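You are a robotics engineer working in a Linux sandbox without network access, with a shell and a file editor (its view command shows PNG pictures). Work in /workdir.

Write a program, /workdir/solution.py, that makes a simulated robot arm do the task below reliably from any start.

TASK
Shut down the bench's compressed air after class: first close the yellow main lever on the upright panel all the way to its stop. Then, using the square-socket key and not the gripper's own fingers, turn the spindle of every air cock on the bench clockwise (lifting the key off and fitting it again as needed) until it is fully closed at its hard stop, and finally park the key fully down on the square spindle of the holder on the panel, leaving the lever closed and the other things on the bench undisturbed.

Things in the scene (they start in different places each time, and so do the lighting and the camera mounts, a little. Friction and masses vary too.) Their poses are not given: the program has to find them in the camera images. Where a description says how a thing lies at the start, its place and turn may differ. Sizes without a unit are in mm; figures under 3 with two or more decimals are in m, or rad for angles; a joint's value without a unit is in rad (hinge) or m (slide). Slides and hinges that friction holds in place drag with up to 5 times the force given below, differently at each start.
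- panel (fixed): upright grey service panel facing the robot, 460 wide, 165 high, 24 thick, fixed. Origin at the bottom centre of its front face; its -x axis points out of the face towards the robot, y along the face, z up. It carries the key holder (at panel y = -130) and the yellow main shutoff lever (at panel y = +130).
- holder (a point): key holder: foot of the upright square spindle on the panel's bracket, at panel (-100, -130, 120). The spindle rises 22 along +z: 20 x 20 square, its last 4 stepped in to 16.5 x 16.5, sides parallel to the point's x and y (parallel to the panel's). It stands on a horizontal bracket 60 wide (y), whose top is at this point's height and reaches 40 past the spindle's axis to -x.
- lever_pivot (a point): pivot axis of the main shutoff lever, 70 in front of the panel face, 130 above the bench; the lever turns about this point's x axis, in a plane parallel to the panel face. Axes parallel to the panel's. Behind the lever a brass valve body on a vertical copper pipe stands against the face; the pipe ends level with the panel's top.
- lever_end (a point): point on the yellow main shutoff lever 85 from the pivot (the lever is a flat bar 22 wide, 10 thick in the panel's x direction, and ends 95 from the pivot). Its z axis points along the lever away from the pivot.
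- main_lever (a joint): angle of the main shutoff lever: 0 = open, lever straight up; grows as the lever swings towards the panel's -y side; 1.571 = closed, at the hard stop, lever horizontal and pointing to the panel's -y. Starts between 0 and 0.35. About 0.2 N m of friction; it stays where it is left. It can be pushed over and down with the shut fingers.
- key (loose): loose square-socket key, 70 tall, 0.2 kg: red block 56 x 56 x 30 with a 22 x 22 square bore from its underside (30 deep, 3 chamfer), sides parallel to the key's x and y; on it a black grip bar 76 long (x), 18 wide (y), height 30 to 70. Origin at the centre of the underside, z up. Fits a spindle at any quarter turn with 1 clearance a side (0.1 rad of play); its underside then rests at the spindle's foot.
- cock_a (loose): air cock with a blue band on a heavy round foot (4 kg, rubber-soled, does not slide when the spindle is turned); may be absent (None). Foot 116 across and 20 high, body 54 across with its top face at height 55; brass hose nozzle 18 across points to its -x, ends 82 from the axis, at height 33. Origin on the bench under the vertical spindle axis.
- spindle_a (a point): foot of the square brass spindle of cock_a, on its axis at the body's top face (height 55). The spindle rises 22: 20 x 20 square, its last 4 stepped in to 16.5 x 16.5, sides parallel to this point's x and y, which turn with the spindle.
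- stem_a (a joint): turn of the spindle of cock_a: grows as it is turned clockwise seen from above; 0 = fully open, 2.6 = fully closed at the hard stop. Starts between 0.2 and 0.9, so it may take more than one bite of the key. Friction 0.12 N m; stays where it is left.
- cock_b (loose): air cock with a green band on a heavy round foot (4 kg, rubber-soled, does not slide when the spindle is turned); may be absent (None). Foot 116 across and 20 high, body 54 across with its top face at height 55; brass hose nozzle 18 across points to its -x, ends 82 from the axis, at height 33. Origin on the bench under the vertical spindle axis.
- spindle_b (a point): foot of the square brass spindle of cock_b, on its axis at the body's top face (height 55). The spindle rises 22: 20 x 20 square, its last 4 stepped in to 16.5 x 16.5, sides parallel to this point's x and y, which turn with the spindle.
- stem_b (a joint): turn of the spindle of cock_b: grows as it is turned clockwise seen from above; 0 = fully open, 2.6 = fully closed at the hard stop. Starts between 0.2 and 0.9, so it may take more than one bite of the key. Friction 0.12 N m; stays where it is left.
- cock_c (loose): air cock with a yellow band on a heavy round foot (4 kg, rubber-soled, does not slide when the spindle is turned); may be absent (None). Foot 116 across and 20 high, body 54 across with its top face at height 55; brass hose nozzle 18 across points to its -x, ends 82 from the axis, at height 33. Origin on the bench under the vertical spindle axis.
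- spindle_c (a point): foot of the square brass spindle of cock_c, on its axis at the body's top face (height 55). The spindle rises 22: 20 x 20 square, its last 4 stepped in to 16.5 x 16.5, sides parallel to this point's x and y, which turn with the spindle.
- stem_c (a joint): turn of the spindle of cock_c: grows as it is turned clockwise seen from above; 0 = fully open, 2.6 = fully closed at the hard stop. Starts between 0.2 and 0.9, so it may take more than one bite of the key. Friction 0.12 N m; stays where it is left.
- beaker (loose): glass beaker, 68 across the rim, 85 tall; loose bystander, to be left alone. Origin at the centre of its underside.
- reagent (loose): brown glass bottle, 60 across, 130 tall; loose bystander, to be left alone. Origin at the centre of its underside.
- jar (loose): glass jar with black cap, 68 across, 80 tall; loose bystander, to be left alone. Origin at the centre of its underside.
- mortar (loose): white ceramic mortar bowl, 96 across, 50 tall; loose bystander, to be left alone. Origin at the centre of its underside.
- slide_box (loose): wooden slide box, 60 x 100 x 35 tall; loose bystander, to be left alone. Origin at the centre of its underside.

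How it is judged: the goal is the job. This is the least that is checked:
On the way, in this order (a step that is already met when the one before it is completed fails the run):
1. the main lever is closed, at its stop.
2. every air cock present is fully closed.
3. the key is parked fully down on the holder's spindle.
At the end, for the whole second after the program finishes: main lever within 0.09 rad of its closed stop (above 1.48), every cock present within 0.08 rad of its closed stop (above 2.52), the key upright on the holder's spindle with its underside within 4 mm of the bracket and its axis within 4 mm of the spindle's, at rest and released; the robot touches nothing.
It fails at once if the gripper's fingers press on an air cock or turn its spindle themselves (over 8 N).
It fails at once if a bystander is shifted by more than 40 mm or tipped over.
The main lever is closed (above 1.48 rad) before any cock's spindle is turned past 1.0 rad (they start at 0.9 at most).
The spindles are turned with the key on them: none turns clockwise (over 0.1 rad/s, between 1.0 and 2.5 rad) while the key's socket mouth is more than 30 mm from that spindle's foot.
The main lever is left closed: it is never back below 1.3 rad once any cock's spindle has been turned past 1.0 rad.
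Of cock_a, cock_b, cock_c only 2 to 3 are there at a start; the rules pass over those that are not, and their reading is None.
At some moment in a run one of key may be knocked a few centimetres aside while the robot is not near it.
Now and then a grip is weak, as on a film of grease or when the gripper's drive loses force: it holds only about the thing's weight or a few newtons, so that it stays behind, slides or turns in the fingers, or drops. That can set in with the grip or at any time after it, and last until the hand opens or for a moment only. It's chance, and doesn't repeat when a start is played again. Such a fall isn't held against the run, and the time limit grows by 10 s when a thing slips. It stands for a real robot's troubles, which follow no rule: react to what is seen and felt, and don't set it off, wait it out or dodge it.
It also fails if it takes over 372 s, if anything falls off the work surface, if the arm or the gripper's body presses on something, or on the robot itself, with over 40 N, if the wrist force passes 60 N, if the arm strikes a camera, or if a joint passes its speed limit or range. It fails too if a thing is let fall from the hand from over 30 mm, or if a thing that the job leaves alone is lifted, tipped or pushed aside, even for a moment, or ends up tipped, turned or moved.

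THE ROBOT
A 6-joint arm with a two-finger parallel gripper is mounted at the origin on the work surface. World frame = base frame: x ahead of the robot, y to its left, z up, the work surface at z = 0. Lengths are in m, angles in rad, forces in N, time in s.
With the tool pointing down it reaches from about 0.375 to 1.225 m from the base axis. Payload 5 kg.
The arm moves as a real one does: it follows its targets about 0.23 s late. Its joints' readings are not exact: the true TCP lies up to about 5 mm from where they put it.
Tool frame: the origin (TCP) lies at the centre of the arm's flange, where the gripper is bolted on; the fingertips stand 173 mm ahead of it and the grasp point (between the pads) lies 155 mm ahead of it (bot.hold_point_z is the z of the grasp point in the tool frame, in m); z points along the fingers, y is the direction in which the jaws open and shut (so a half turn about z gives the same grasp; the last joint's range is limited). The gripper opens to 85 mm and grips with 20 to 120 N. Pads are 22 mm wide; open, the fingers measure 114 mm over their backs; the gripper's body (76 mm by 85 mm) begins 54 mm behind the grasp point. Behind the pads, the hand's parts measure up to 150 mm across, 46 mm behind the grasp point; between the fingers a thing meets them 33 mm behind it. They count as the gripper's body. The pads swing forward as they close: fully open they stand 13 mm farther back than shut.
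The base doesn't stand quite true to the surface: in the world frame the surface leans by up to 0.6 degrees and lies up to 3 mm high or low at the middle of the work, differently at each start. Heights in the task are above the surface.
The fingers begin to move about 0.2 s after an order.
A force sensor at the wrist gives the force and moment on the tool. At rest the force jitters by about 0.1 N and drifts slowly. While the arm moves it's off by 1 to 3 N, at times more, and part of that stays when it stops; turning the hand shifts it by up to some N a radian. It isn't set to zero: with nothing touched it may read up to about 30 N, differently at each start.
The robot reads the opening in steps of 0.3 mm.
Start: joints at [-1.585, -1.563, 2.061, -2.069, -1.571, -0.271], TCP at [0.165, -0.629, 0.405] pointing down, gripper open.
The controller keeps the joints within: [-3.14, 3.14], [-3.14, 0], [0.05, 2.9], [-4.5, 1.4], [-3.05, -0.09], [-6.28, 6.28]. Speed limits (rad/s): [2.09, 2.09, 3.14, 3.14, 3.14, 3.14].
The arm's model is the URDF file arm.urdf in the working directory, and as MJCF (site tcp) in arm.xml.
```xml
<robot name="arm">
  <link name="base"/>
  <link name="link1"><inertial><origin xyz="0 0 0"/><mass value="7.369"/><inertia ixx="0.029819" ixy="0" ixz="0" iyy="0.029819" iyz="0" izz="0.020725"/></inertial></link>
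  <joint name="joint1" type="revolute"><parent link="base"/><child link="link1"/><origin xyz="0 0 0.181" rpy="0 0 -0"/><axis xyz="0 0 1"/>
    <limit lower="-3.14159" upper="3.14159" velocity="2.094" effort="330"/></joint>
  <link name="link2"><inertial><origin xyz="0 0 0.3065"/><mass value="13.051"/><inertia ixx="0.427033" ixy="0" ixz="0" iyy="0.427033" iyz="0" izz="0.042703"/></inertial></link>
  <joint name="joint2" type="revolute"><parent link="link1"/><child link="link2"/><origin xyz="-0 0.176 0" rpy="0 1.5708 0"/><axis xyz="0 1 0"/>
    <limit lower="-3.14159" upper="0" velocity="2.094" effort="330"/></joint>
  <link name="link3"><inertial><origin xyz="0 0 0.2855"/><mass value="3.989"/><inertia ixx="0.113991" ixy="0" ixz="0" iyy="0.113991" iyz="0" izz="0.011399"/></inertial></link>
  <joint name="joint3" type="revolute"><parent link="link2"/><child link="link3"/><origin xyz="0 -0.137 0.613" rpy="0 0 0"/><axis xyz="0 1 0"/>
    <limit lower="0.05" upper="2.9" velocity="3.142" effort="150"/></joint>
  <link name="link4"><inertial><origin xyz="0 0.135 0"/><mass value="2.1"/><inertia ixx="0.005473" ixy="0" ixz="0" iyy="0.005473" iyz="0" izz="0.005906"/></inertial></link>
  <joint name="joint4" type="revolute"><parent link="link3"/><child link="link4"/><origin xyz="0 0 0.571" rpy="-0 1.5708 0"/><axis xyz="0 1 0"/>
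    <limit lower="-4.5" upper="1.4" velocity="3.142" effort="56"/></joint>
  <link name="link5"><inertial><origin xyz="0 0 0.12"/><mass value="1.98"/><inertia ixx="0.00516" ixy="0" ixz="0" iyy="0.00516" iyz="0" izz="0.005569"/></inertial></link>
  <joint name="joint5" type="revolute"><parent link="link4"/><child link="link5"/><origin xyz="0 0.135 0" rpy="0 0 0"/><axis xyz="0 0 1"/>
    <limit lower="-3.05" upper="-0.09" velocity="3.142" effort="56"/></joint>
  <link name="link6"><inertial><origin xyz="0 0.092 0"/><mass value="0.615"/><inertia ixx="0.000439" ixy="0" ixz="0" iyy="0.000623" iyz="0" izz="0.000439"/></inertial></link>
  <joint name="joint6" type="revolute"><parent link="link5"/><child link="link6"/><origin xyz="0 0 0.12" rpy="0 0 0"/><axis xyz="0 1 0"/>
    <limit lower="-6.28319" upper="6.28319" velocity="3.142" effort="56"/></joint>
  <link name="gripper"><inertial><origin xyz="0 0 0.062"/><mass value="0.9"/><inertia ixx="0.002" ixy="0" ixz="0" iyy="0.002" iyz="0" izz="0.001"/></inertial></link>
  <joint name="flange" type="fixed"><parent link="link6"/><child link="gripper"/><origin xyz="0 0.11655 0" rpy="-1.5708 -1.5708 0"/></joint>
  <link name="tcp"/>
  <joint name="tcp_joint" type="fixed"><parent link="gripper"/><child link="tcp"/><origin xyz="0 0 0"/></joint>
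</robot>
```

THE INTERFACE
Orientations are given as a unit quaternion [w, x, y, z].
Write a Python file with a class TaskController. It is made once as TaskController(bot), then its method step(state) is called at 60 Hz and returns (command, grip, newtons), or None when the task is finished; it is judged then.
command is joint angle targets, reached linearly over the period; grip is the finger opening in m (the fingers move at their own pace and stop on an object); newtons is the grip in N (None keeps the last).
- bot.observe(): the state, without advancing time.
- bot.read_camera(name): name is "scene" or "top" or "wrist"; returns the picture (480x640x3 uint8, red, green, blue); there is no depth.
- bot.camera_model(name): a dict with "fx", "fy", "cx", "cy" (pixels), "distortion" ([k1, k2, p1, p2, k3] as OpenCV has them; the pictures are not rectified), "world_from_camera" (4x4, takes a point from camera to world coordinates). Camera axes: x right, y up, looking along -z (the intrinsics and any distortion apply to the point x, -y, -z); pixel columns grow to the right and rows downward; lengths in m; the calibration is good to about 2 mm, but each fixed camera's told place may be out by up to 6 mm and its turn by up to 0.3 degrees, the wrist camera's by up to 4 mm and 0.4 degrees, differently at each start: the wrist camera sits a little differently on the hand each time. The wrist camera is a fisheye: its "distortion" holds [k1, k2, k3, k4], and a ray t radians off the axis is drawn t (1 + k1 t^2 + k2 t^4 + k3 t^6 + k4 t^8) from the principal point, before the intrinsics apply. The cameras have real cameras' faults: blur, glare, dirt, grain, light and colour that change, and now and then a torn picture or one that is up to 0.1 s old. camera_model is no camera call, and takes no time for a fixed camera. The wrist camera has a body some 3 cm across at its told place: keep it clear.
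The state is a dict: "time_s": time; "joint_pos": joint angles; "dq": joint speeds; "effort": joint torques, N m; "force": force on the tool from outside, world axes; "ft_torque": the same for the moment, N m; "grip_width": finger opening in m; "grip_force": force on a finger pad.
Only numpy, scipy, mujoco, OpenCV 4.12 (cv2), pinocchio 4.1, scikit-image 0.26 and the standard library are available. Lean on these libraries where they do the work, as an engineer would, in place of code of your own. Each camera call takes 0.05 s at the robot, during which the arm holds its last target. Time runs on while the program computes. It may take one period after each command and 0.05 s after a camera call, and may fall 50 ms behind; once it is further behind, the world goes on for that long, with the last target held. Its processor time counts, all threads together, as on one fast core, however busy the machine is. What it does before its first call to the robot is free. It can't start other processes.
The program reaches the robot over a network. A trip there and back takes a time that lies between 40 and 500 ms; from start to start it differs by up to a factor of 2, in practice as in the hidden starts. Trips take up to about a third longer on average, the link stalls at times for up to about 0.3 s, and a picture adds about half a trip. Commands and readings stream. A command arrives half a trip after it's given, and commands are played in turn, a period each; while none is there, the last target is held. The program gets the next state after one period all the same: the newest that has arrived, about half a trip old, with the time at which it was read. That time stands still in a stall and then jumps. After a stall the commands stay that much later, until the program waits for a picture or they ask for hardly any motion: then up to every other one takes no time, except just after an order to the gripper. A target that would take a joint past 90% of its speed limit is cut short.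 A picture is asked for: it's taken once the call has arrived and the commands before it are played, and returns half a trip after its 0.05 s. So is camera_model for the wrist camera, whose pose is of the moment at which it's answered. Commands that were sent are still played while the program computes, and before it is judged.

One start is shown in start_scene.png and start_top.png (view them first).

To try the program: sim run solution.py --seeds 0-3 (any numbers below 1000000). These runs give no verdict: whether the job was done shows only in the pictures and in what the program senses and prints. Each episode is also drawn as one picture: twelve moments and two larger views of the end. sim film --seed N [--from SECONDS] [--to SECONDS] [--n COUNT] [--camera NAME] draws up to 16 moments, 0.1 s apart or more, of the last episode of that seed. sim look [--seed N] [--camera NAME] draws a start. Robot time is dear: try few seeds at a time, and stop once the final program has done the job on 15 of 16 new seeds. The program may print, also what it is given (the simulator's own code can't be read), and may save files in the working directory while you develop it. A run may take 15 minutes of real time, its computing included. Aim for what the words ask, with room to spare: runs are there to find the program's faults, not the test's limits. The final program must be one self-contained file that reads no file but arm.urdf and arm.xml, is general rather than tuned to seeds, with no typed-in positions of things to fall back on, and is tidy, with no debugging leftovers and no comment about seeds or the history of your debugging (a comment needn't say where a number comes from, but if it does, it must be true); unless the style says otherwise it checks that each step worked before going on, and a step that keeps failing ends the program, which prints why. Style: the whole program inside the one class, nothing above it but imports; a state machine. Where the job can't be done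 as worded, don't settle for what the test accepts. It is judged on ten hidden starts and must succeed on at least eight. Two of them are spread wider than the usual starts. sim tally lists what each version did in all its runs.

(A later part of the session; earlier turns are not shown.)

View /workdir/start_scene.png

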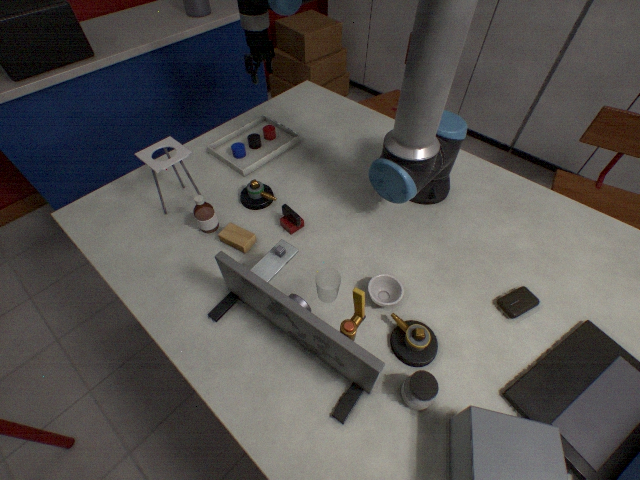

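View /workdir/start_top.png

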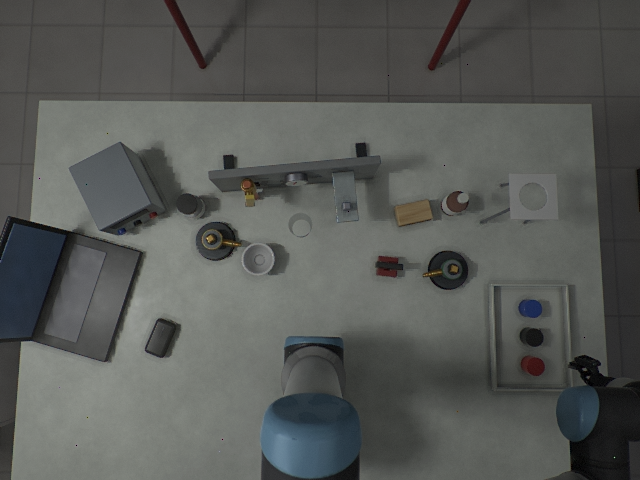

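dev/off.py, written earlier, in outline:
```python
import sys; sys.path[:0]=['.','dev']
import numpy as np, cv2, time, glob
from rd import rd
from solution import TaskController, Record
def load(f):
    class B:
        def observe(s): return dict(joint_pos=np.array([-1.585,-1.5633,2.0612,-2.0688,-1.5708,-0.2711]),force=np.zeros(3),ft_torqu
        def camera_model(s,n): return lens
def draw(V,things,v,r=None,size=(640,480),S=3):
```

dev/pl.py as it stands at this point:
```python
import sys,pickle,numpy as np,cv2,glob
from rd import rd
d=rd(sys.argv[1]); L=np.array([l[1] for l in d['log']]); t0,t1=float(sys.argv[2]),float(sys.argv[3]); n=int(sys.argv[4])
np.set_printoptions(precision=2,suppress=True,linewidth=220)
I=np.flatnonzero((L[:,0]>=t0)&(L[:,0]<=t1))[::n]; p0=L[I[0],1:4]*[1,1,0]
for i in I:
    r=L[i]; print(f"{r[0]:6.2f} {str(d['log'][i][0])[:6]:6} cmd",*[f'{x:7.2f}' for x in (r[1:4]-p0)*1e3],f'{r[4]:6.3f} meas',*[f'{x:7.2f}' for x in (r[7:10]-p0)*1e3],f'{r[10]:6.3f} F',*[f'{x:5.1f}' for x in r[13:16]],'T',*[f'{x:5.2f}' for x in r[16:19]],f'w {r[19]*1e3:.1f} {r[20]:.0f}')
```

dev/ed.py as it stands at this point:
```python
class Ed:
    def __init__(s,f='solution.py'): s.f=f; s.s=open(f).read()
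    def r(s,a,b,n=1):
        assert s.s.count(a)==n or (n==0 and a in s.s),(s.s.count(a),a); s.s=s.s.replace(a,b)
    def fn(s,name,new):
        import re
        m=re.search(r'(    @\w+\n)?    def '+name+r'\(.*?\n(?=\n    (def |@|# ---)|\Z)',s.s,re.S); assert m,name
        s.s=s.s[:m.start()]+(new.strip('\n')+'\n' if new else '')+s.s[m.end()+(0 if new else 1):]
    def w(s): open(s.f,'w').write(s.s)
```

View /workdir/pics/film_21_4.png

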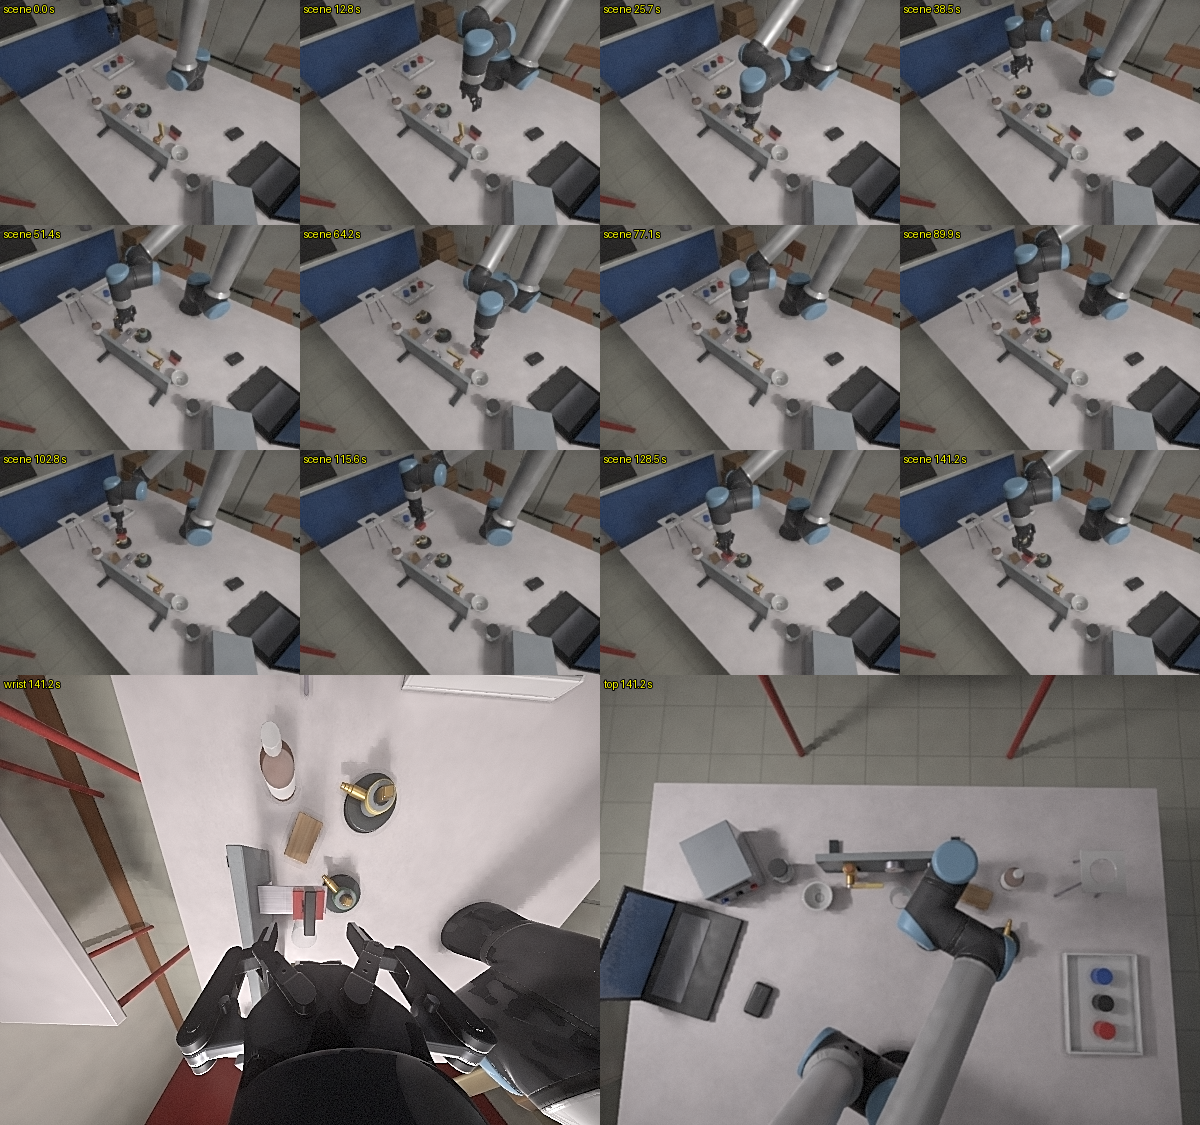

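```bash
cd /workdir; cat > dev/t6.py <<'E'
from off import *
ims=[];ims2=[]
for f in ('data/run_7365235561.pkl','data/run_7365370961.pkl'):
    V=load(f); g=V.geo; p=g['panel'].copy(); p[6]=1.571; W=V.views[1:]
    for th in (.004,.006,.008,.01,.012,.014):
        b=V.panel_boxes[1].copy(); b[4]=.12-th; P=V.thing([V.box(*b,'any')],g['holder'],[0]*7); E=[]
        for v in W:
            for q in V.match(P,v,0,3):
                e=V.misfit(P.pose,v,[q]); low=(q[1][:,2]<.12-th+1e-4)&(q[1][:,0]<-.03)&(q[4]>.4); E+=list(e[low])
        print(th,np.median(E).round(2),len(E),end='; ')
    print()
    B=V.thing([V.box(*b,'any') for b in V.panel_boxes],p,[0]*7)
    for v in W:
        if v.state=='close_lever' or v.state=='measure_cocks' and len(ims)%3: ims.append(draw(V,[B],v))
    for v in W:
        if v.state=='lift_key':
            c=min(g['cocks'],key=lambda c:np.hypot(*(c[:2]-V.hand_pose(v)[:2,3]))).copy(); c[6]=2.6; ims2.append(draw(V,[V.thing(V.cock_shape,c,[0]*7)],v,50))
    v=[v for v in W if v.state=='fit_key'][0]; v.joints=None; v.held=None; v.screens=[]
    H=[V.thing([V.box(*b,'any')],np.zeros(7),[0]*7) for b in V.hand_boxes(.018)[:3]]
    ims2.append(draw(V,H+[V.thing(V.key_shape,[0,0,-.05,0,0,0,0],[0]*7)],v,120))
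sheet('m1.png',ims); sheet('m2.png',ims2)
E
OMP_NUM_THREADS=1 python dev/t6.py;  python dev/pl.py data/run_7365370961.pkl 25 26.5 6
```

View /workdir/m1.png

View /workdir/m2.png

```text
0.004 0.25 468; 0.006 0.0 445; 0.008 0.5 411; 0.01 1.25 398; 0.012 1.5 300; 0.014 1.5 215; 
0.004 -0.25 644; 0.006 -0.25 631; 0.008 0.5 624; 0.01 1.25 615; 0.012 1.5 480; 0.014 1.25 328; 
 25.00 close_ cmd    0.00    0.00  147.49  1.607 meas    0.33    0.71  148.57  1.608 F  -1.9  11.0   9.6 T  3.10  0.63 -0.05 w -0.0 5
 25.09 close_ cmd    0.00   -0.03  147.32  1.607 meas    0.35    0.69  148.44  1.608 F  -1.8  11.1   9.8 T  3.16  0.64 -0.04 w -0.0 5
 25.20 close_ cmd    0.00   -0.07  147.16  1.607 meas    0.37    0.65  148.30  1.608 F  -2.0  11.2   9.9 T  3.19  0.68 -0.04 w -0.0 5
 25.29 close_ cmd    0.01   -0.10  147.00  1.607 meas    0.36    0.61  148.14  1.608 F  -2.2  11.3  10.2 T  3.21  0.72 -0.05 w -0.0 5
 25.40 close_ cmd    0.01   -0.13  146.83  1.607 meas    0.40    0.58  148.00  1.608 F  -2.6  11.3  10.9 T  3.26  0.82 -0.05 w -0.0 6
 25.50 close_ cmd    0.01   -0.16  146.67  1.607 meas    0.42    0.57  147.91  1.608 F  -4.1  11.7  13.7 T  3.39  1.28 -0.05 w -0.0 7
 25.58 close_ cmd   -0.01    0.15  147.58  1.607 meas    0.46    0.55  147.88  1.608 F  -5.6  12.1  16.4 T  3.51  1.73 -0.05 w -0.0 9
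 25.69 close_ cmd   -0.10    2.11  153.67  1.607 meas    0.50    0.54  147.79  1.608 F  -7.1  12.6  19.1 T  3.63  2.20 -0.05 w -0.0 10
 25.79 close_ cmd   -0.20    4.47  161.01  1.607 meas    0.51    0.55  147.73  1.608 F  -8.5  12.9  21.6 T  3.73  2.63 -0.05 w -0.0 11
 25.90 close_ cmd   -0.26    5.62  164.57  1.607 meas    0.16    0.56  148.42  1.608 F  -2.1   4.4   6.4 T  1.32  0.76 -0.02 w 0.0 0
 25.99 close_ cmd   -0.26    5.62  169.10  1.607 meas   -0.15    1.43  151.36  1.608 F  -0.2   0.4   0.5 T  0.14  0.08  0.00 w 0.0 0
 26.10 close_ cmd   -0.26    5.62  180.82  1.607 meas   -0.13    3.19  156.97  1.608 F   0.4   0.0   0.1 T  0.02 -0.00  0.01 w 0.0 0
 26.18 close_ cmd   -0.26    5.62  196.95  1.607 meas   -0.11    4.26  160.75  1.608 F   0.5   0.2   0.1 T  0.01 -0.02  0.01 w 0.0 0
 26.29 close_ cmd   -0.26    5.62  214.70  1.607 meas   -0.29    5.08  166.24  1.608 F   0.1   0.2  -0.9 T  0.01 -0.01  0.01 w 0.0 0
 26.40 close_ cmd   -0.26    5.62  231.30  1.607 meas   -0.30    5.39  175.89  1.607 F  -0.6   0.1  -1.2 T  0.01 -0.01  0.00 w 0.0 0
 26.50 close_ cmd   -0.26    5.62  243.95  1.607 meas   -0.14    5.53  188.89  1.608 F  -0.7   0.1  -0.6 T -0.00 -0.00  0.00 w 0.0 0
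```

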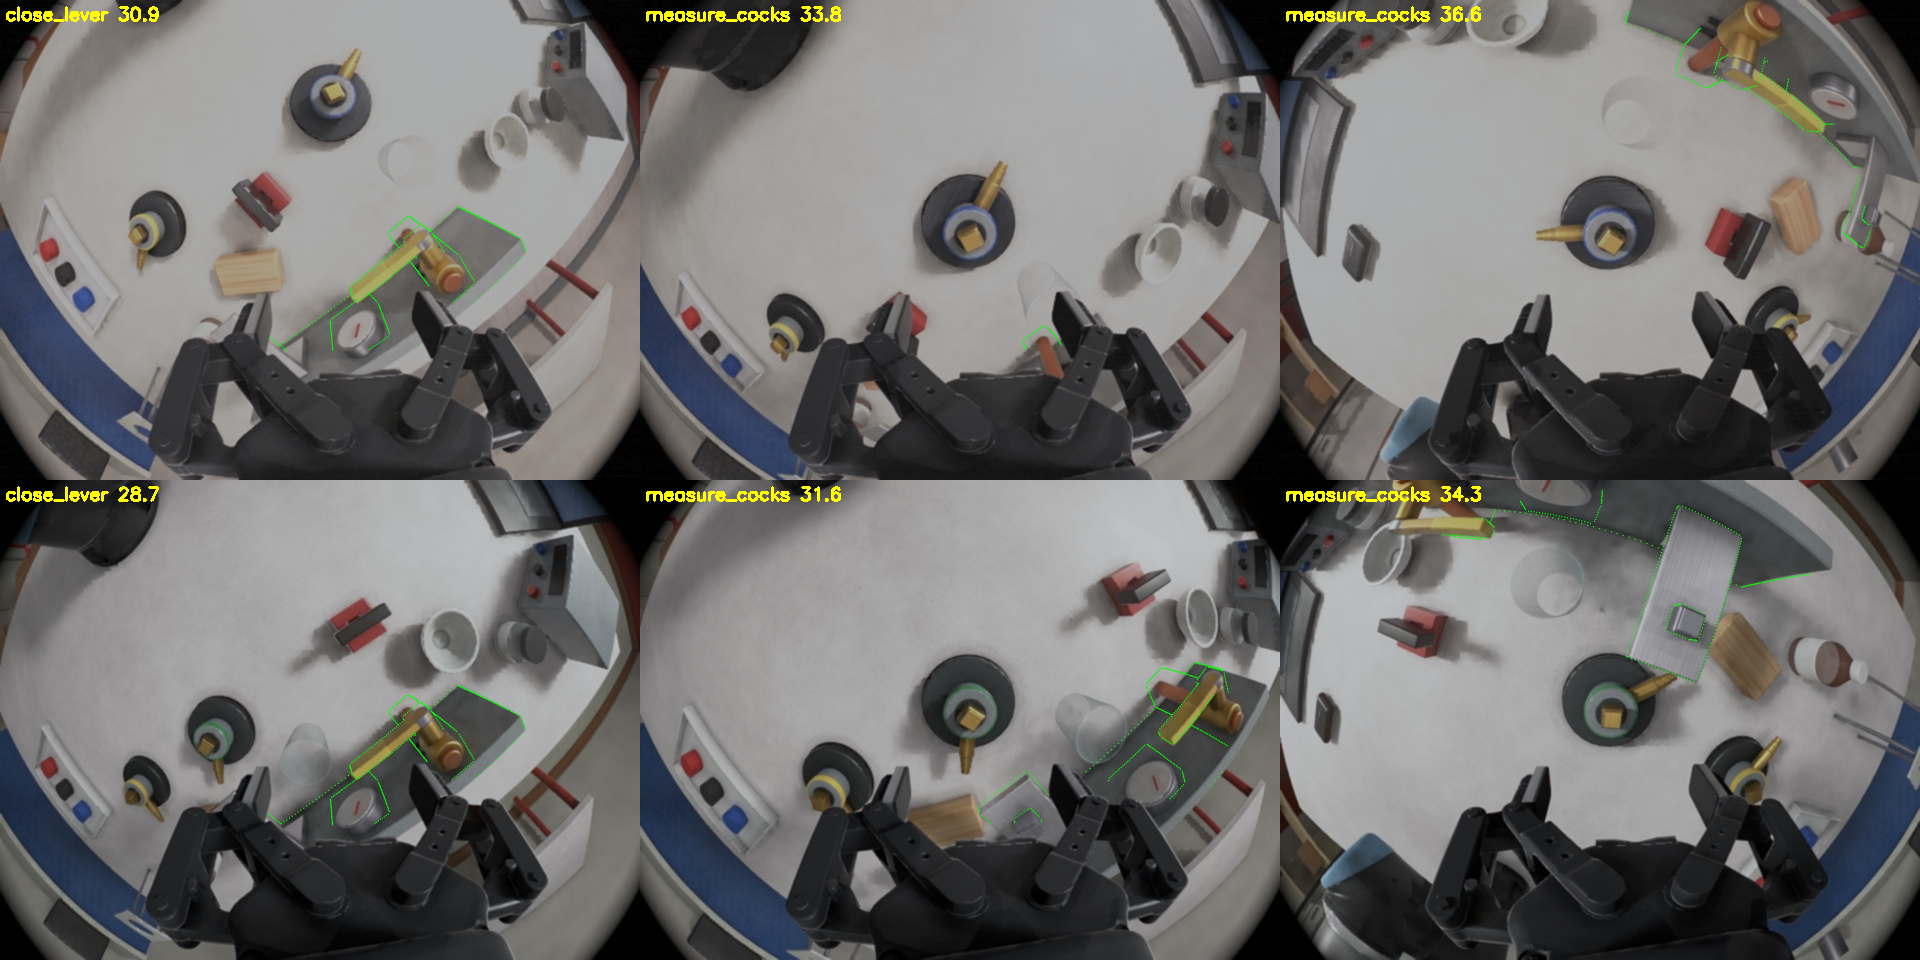

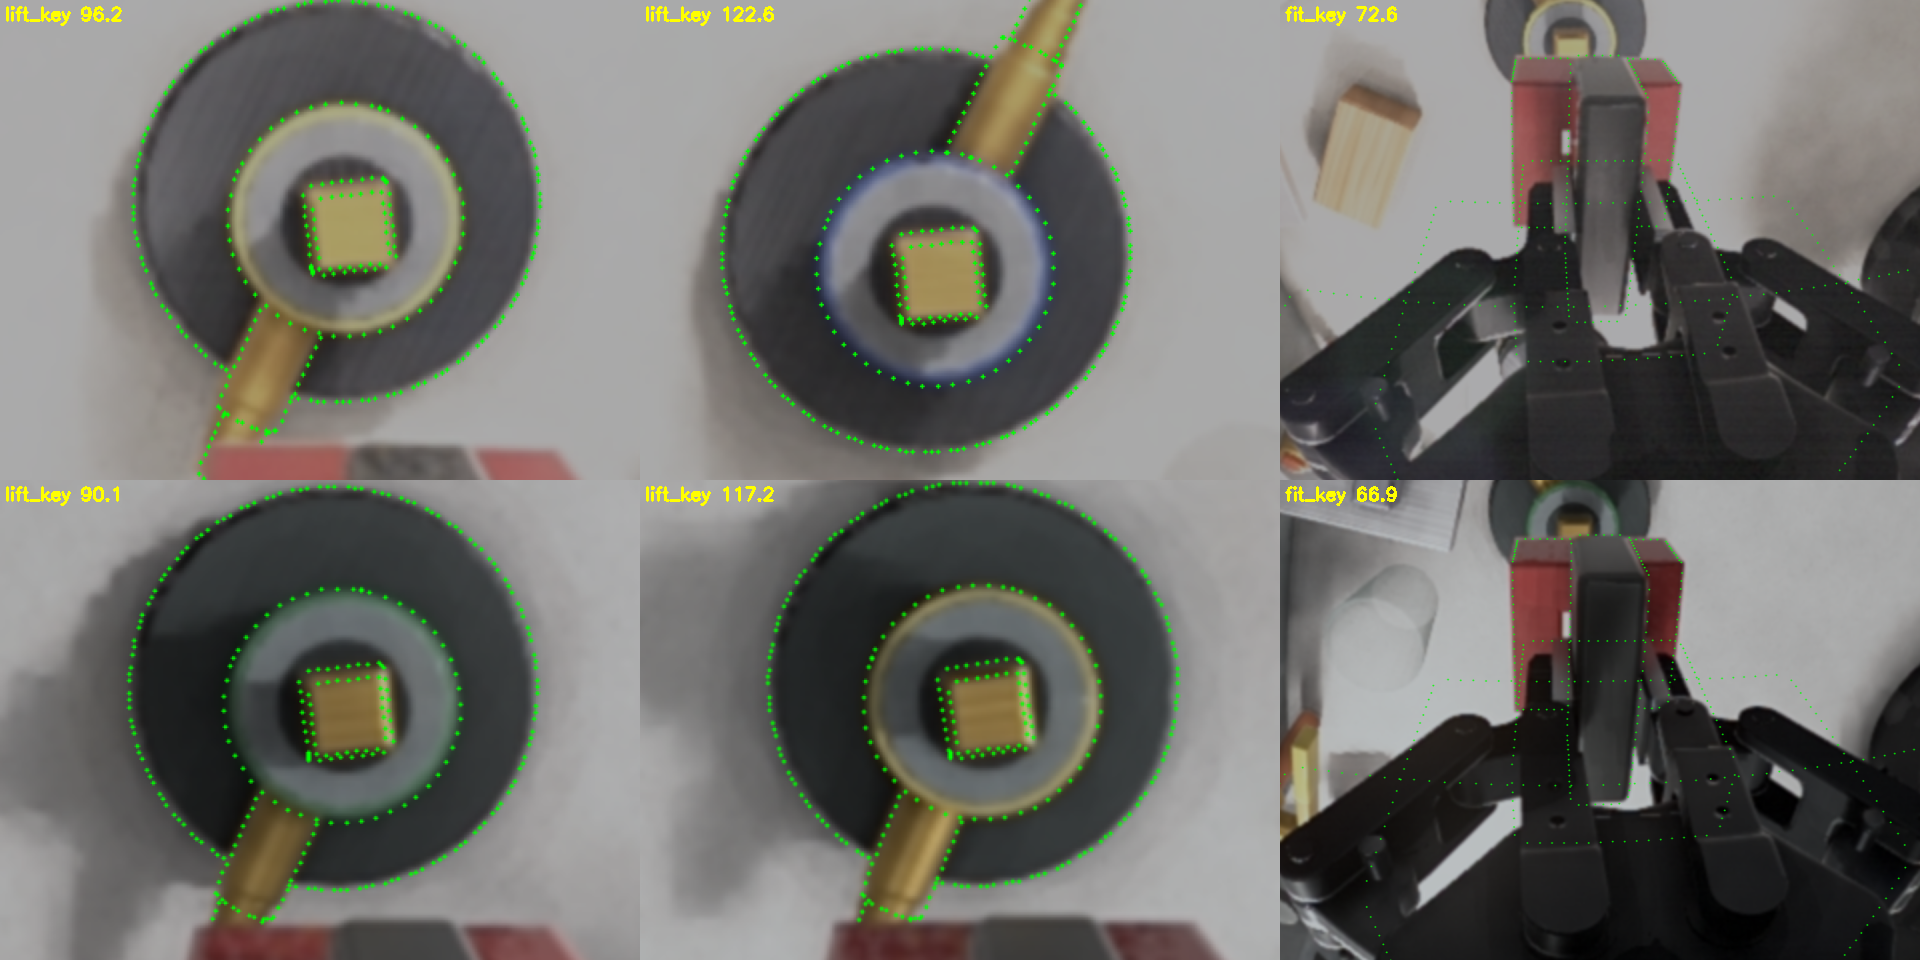

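```bash
cd /workdir; cat > dev/e2.py <<'E'
from ed import Ed
e=Ed()
e.fn('square_spindle','''
    def square_spindle(self, x, y, z, cue, joint=None):
        """Seen from above, the stepped top stays inside the outline of the full square."""
        return self.box(x - 0.01, x + 0.01, y - 0.01, y + 0.01, z, z + 0.019, cue, joint)
''')
e.r("*self.square_spindle","self.square_spindle",2)
e.r("0.108, 0.120),          # bracket","0.112, 0.120),          # bracket")
e.w()
E
python dev/e2.py; cat > dev/t7.py <<'E'
from off import *
import pickle
for f in ('data/run_7365235561.pkl','data/run_7365370961.pkl'):
    V=load(f); g=V.geo; W=V.views[1:]
    for c in g['cocks']:
        for st in ('measure_cocks','lift_key'):
            vs=[v for v in W if v.state==st and np.hypot(*(c[:2]-V.hand_pose(v)[:2,3]))<.06]; o=[]
            for u in [vs]+[[v] for v in vs]:
                t=V.thing(V.cock_shape,c,[.001]*3+[.05,.005,.005,.2]); t.views=u; V.scan(t,6,np.arange(-.25,1.33,.05)+(st=='lift_key')*1.571,V.cock_shape[5:]); V.fit([t],[(0,3),(0,2),(0,2)]); o.append((t.pose[6],t.pose[3]-t.pose[6]))
            print(st,np.array(o).T.ravel())
V.obstacles=V.placed(V.panel_boxes,np.eye(4)); V.hand_to_work=V.frame((0,0,-.052)); rng=np.random.default_rng(0); V.pose=np.zeros(6)
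bad=0
for s,P,k,cs,sc,kk,call in pickle.load(open('data/stat.pkl','rb')):
    R=np.array([[np.cos(P[2]),-np.sin(P[2])],[np.sin(P[2]),np.cos(P[2])]]); worst=1
    for c in cs:
        if V.clearance(np.array([[-.06,.06,-.06,.06,.1,.15]]),V.frame((*c,0)))>0: continue
        r=[]; t=time.time()
        for _ in range(8):
            b=V.plan_bite(Record(pose=np.array([*c,0,rng.uniform(0,6),0,0,rng.uniform(.2,.9)])),np.r_[c,.055]); r.append('-' if b is None else ('1' if b.last else 'm')+('s' if b.way_in.any() or b.way_out.any() else ''))
        worst=min(worst,1-r.count('-')/8)
        if set(r)!={'1'}: print(s,c,*r,round((time.time()-t)/8,2))
    bad+=1-worst
    room=max(V.clearance(V.swept_up(V.hand_boxes(.036),.2),V.frame((*k,.052),(0,0,kk[0][2]-P[2]+a))) for a in (0,np.pi))
    if room<.005: print(s,'KEY',k,room)
print(bad)
E
OMP_NUM_THREADS=1 python dev/t7.py
```

```text
measure_cocks [0.6271 0.6265 0.642  0.6379 4.4992 4.505  4.4817 4.4868]
lift_key [2.7307 2.7307 2.3693 2.3693]
measure_cocks [0.4927 0.5244 0.4877 0.4431 1.4363 1.4036 1.4456 1.482 ]
lift_key [ 2.7197  2.7197 -0.8081 -0.8081]
measure_cocks [0.5656 0.5392 0.5066 0.6012 1.8447 1.8489 1.8975 1.8161]
lift_key [ 2.6166  2.6166 -0.1948 -0.1948]
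measure_cocks [0.5401 0.536  0.5925 0.5184 2.3257 2.3276 2.2753 2.348 ]
lift_key [2.6687 2.6687 0.2017 0.2017]
100 KEY [-0.174 -0.12 ] 0.004000000000000031
102 [-0.106   0.0364] ms ms ms ms ms ms ms ms 0.04
104 [-0.0877  0.0413] - - - - - - - - 0.01
104 [-0.1569 -0.21  ] m 1 1 m 1 1 1 1 0.01
109 [-0.1853 -0.0725] 1 1 1 m 1 1 1 m 0.01
109 KEY [-0.0753 -0.0097] -0.016663849816234255
113 [-0.0974  0.0299] - - - - - - - - 0.01
116 [-0.127   0.0244] m m m m m m m 1 0.01
118 KEY [-0.087  -0.0994] -0.027668096885813176
119 [-0.1276  0.181 ] 1 1 1 1 1 1 m 1 0.01
125 [-0.1773 -0.1087] - - - - - - - - 0.03
128 [-0.0904  0.0018] m 1s m 1s m ms m m 0.01
131 KEY [-0.1739 -0.1929] 0.0044655575195994696
133 [-0.0879 -0.0717] - - - - - - - - 0.01
134 [-0.153 -0.096] - - - - - - - - 0.01
136 KEY [-0.0604 -0.1982] -0.008596039464913482
145 [-0.1568 -0.0985] - - - - - - - - 0.01
147 KEY [-0.1185  0.089 ] -0.015107682322037963
149 [-0.1132 -0.0669] - - - - - - - - 0.02
154 [-0.1206  0.0025] m m m m m m m m 0.01
158 KEY [-0.045  0.246] 0.00011043374585791021
160 KEY [0.0055 0.0909] -0.05051001006575555
163 [-0.144 -0.204] 1 m 1 1 m m m m 0.02
165 [-0.1155 -0.0556] m 1 1 1 1 m 1 1 0.02
167 [-0.1728 -0.0879] - - - m - - - - 0.03
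168 [-0.1035  0.0545] - - - - - - - - 0.01
168 [-0.0987  0.2077] m m m m m m m m 0.02
169 [-0.1608 -0.0745] m - - - m - - - 0.03
170 [-0.1157  0.025 ] 1 m m m 1 m m m 0.02
174 [-0.133   0.1717] 1 1 1 1 m m m 1 0.01
178 [-0.165 -0.096] - - - - - - - - 0.01
180 [-0.1276  0.0126] 1 m m m m m m m 0.01
182 [-0.15  -0.075] - - - - - - - - 0.01
183 [-0.1178  0.1904] m m m m m m m m 0.01
183 KEY [-0.1772 -0.1486] -0.01701957923168257
185 KEY [-0.1752 -0.0646] -0.0011159275408966357
189 [-0.18   -0.1455] m m m - - - - - 0.03
196 [-0.1654 -0.188 ] m m m m m m m m 0.03
197 [-0.1704 -0.0789] - m - m m m m - 0.04
198 [-0.1107 -0.0123] m m m m m m m m 0.01
12.625
```

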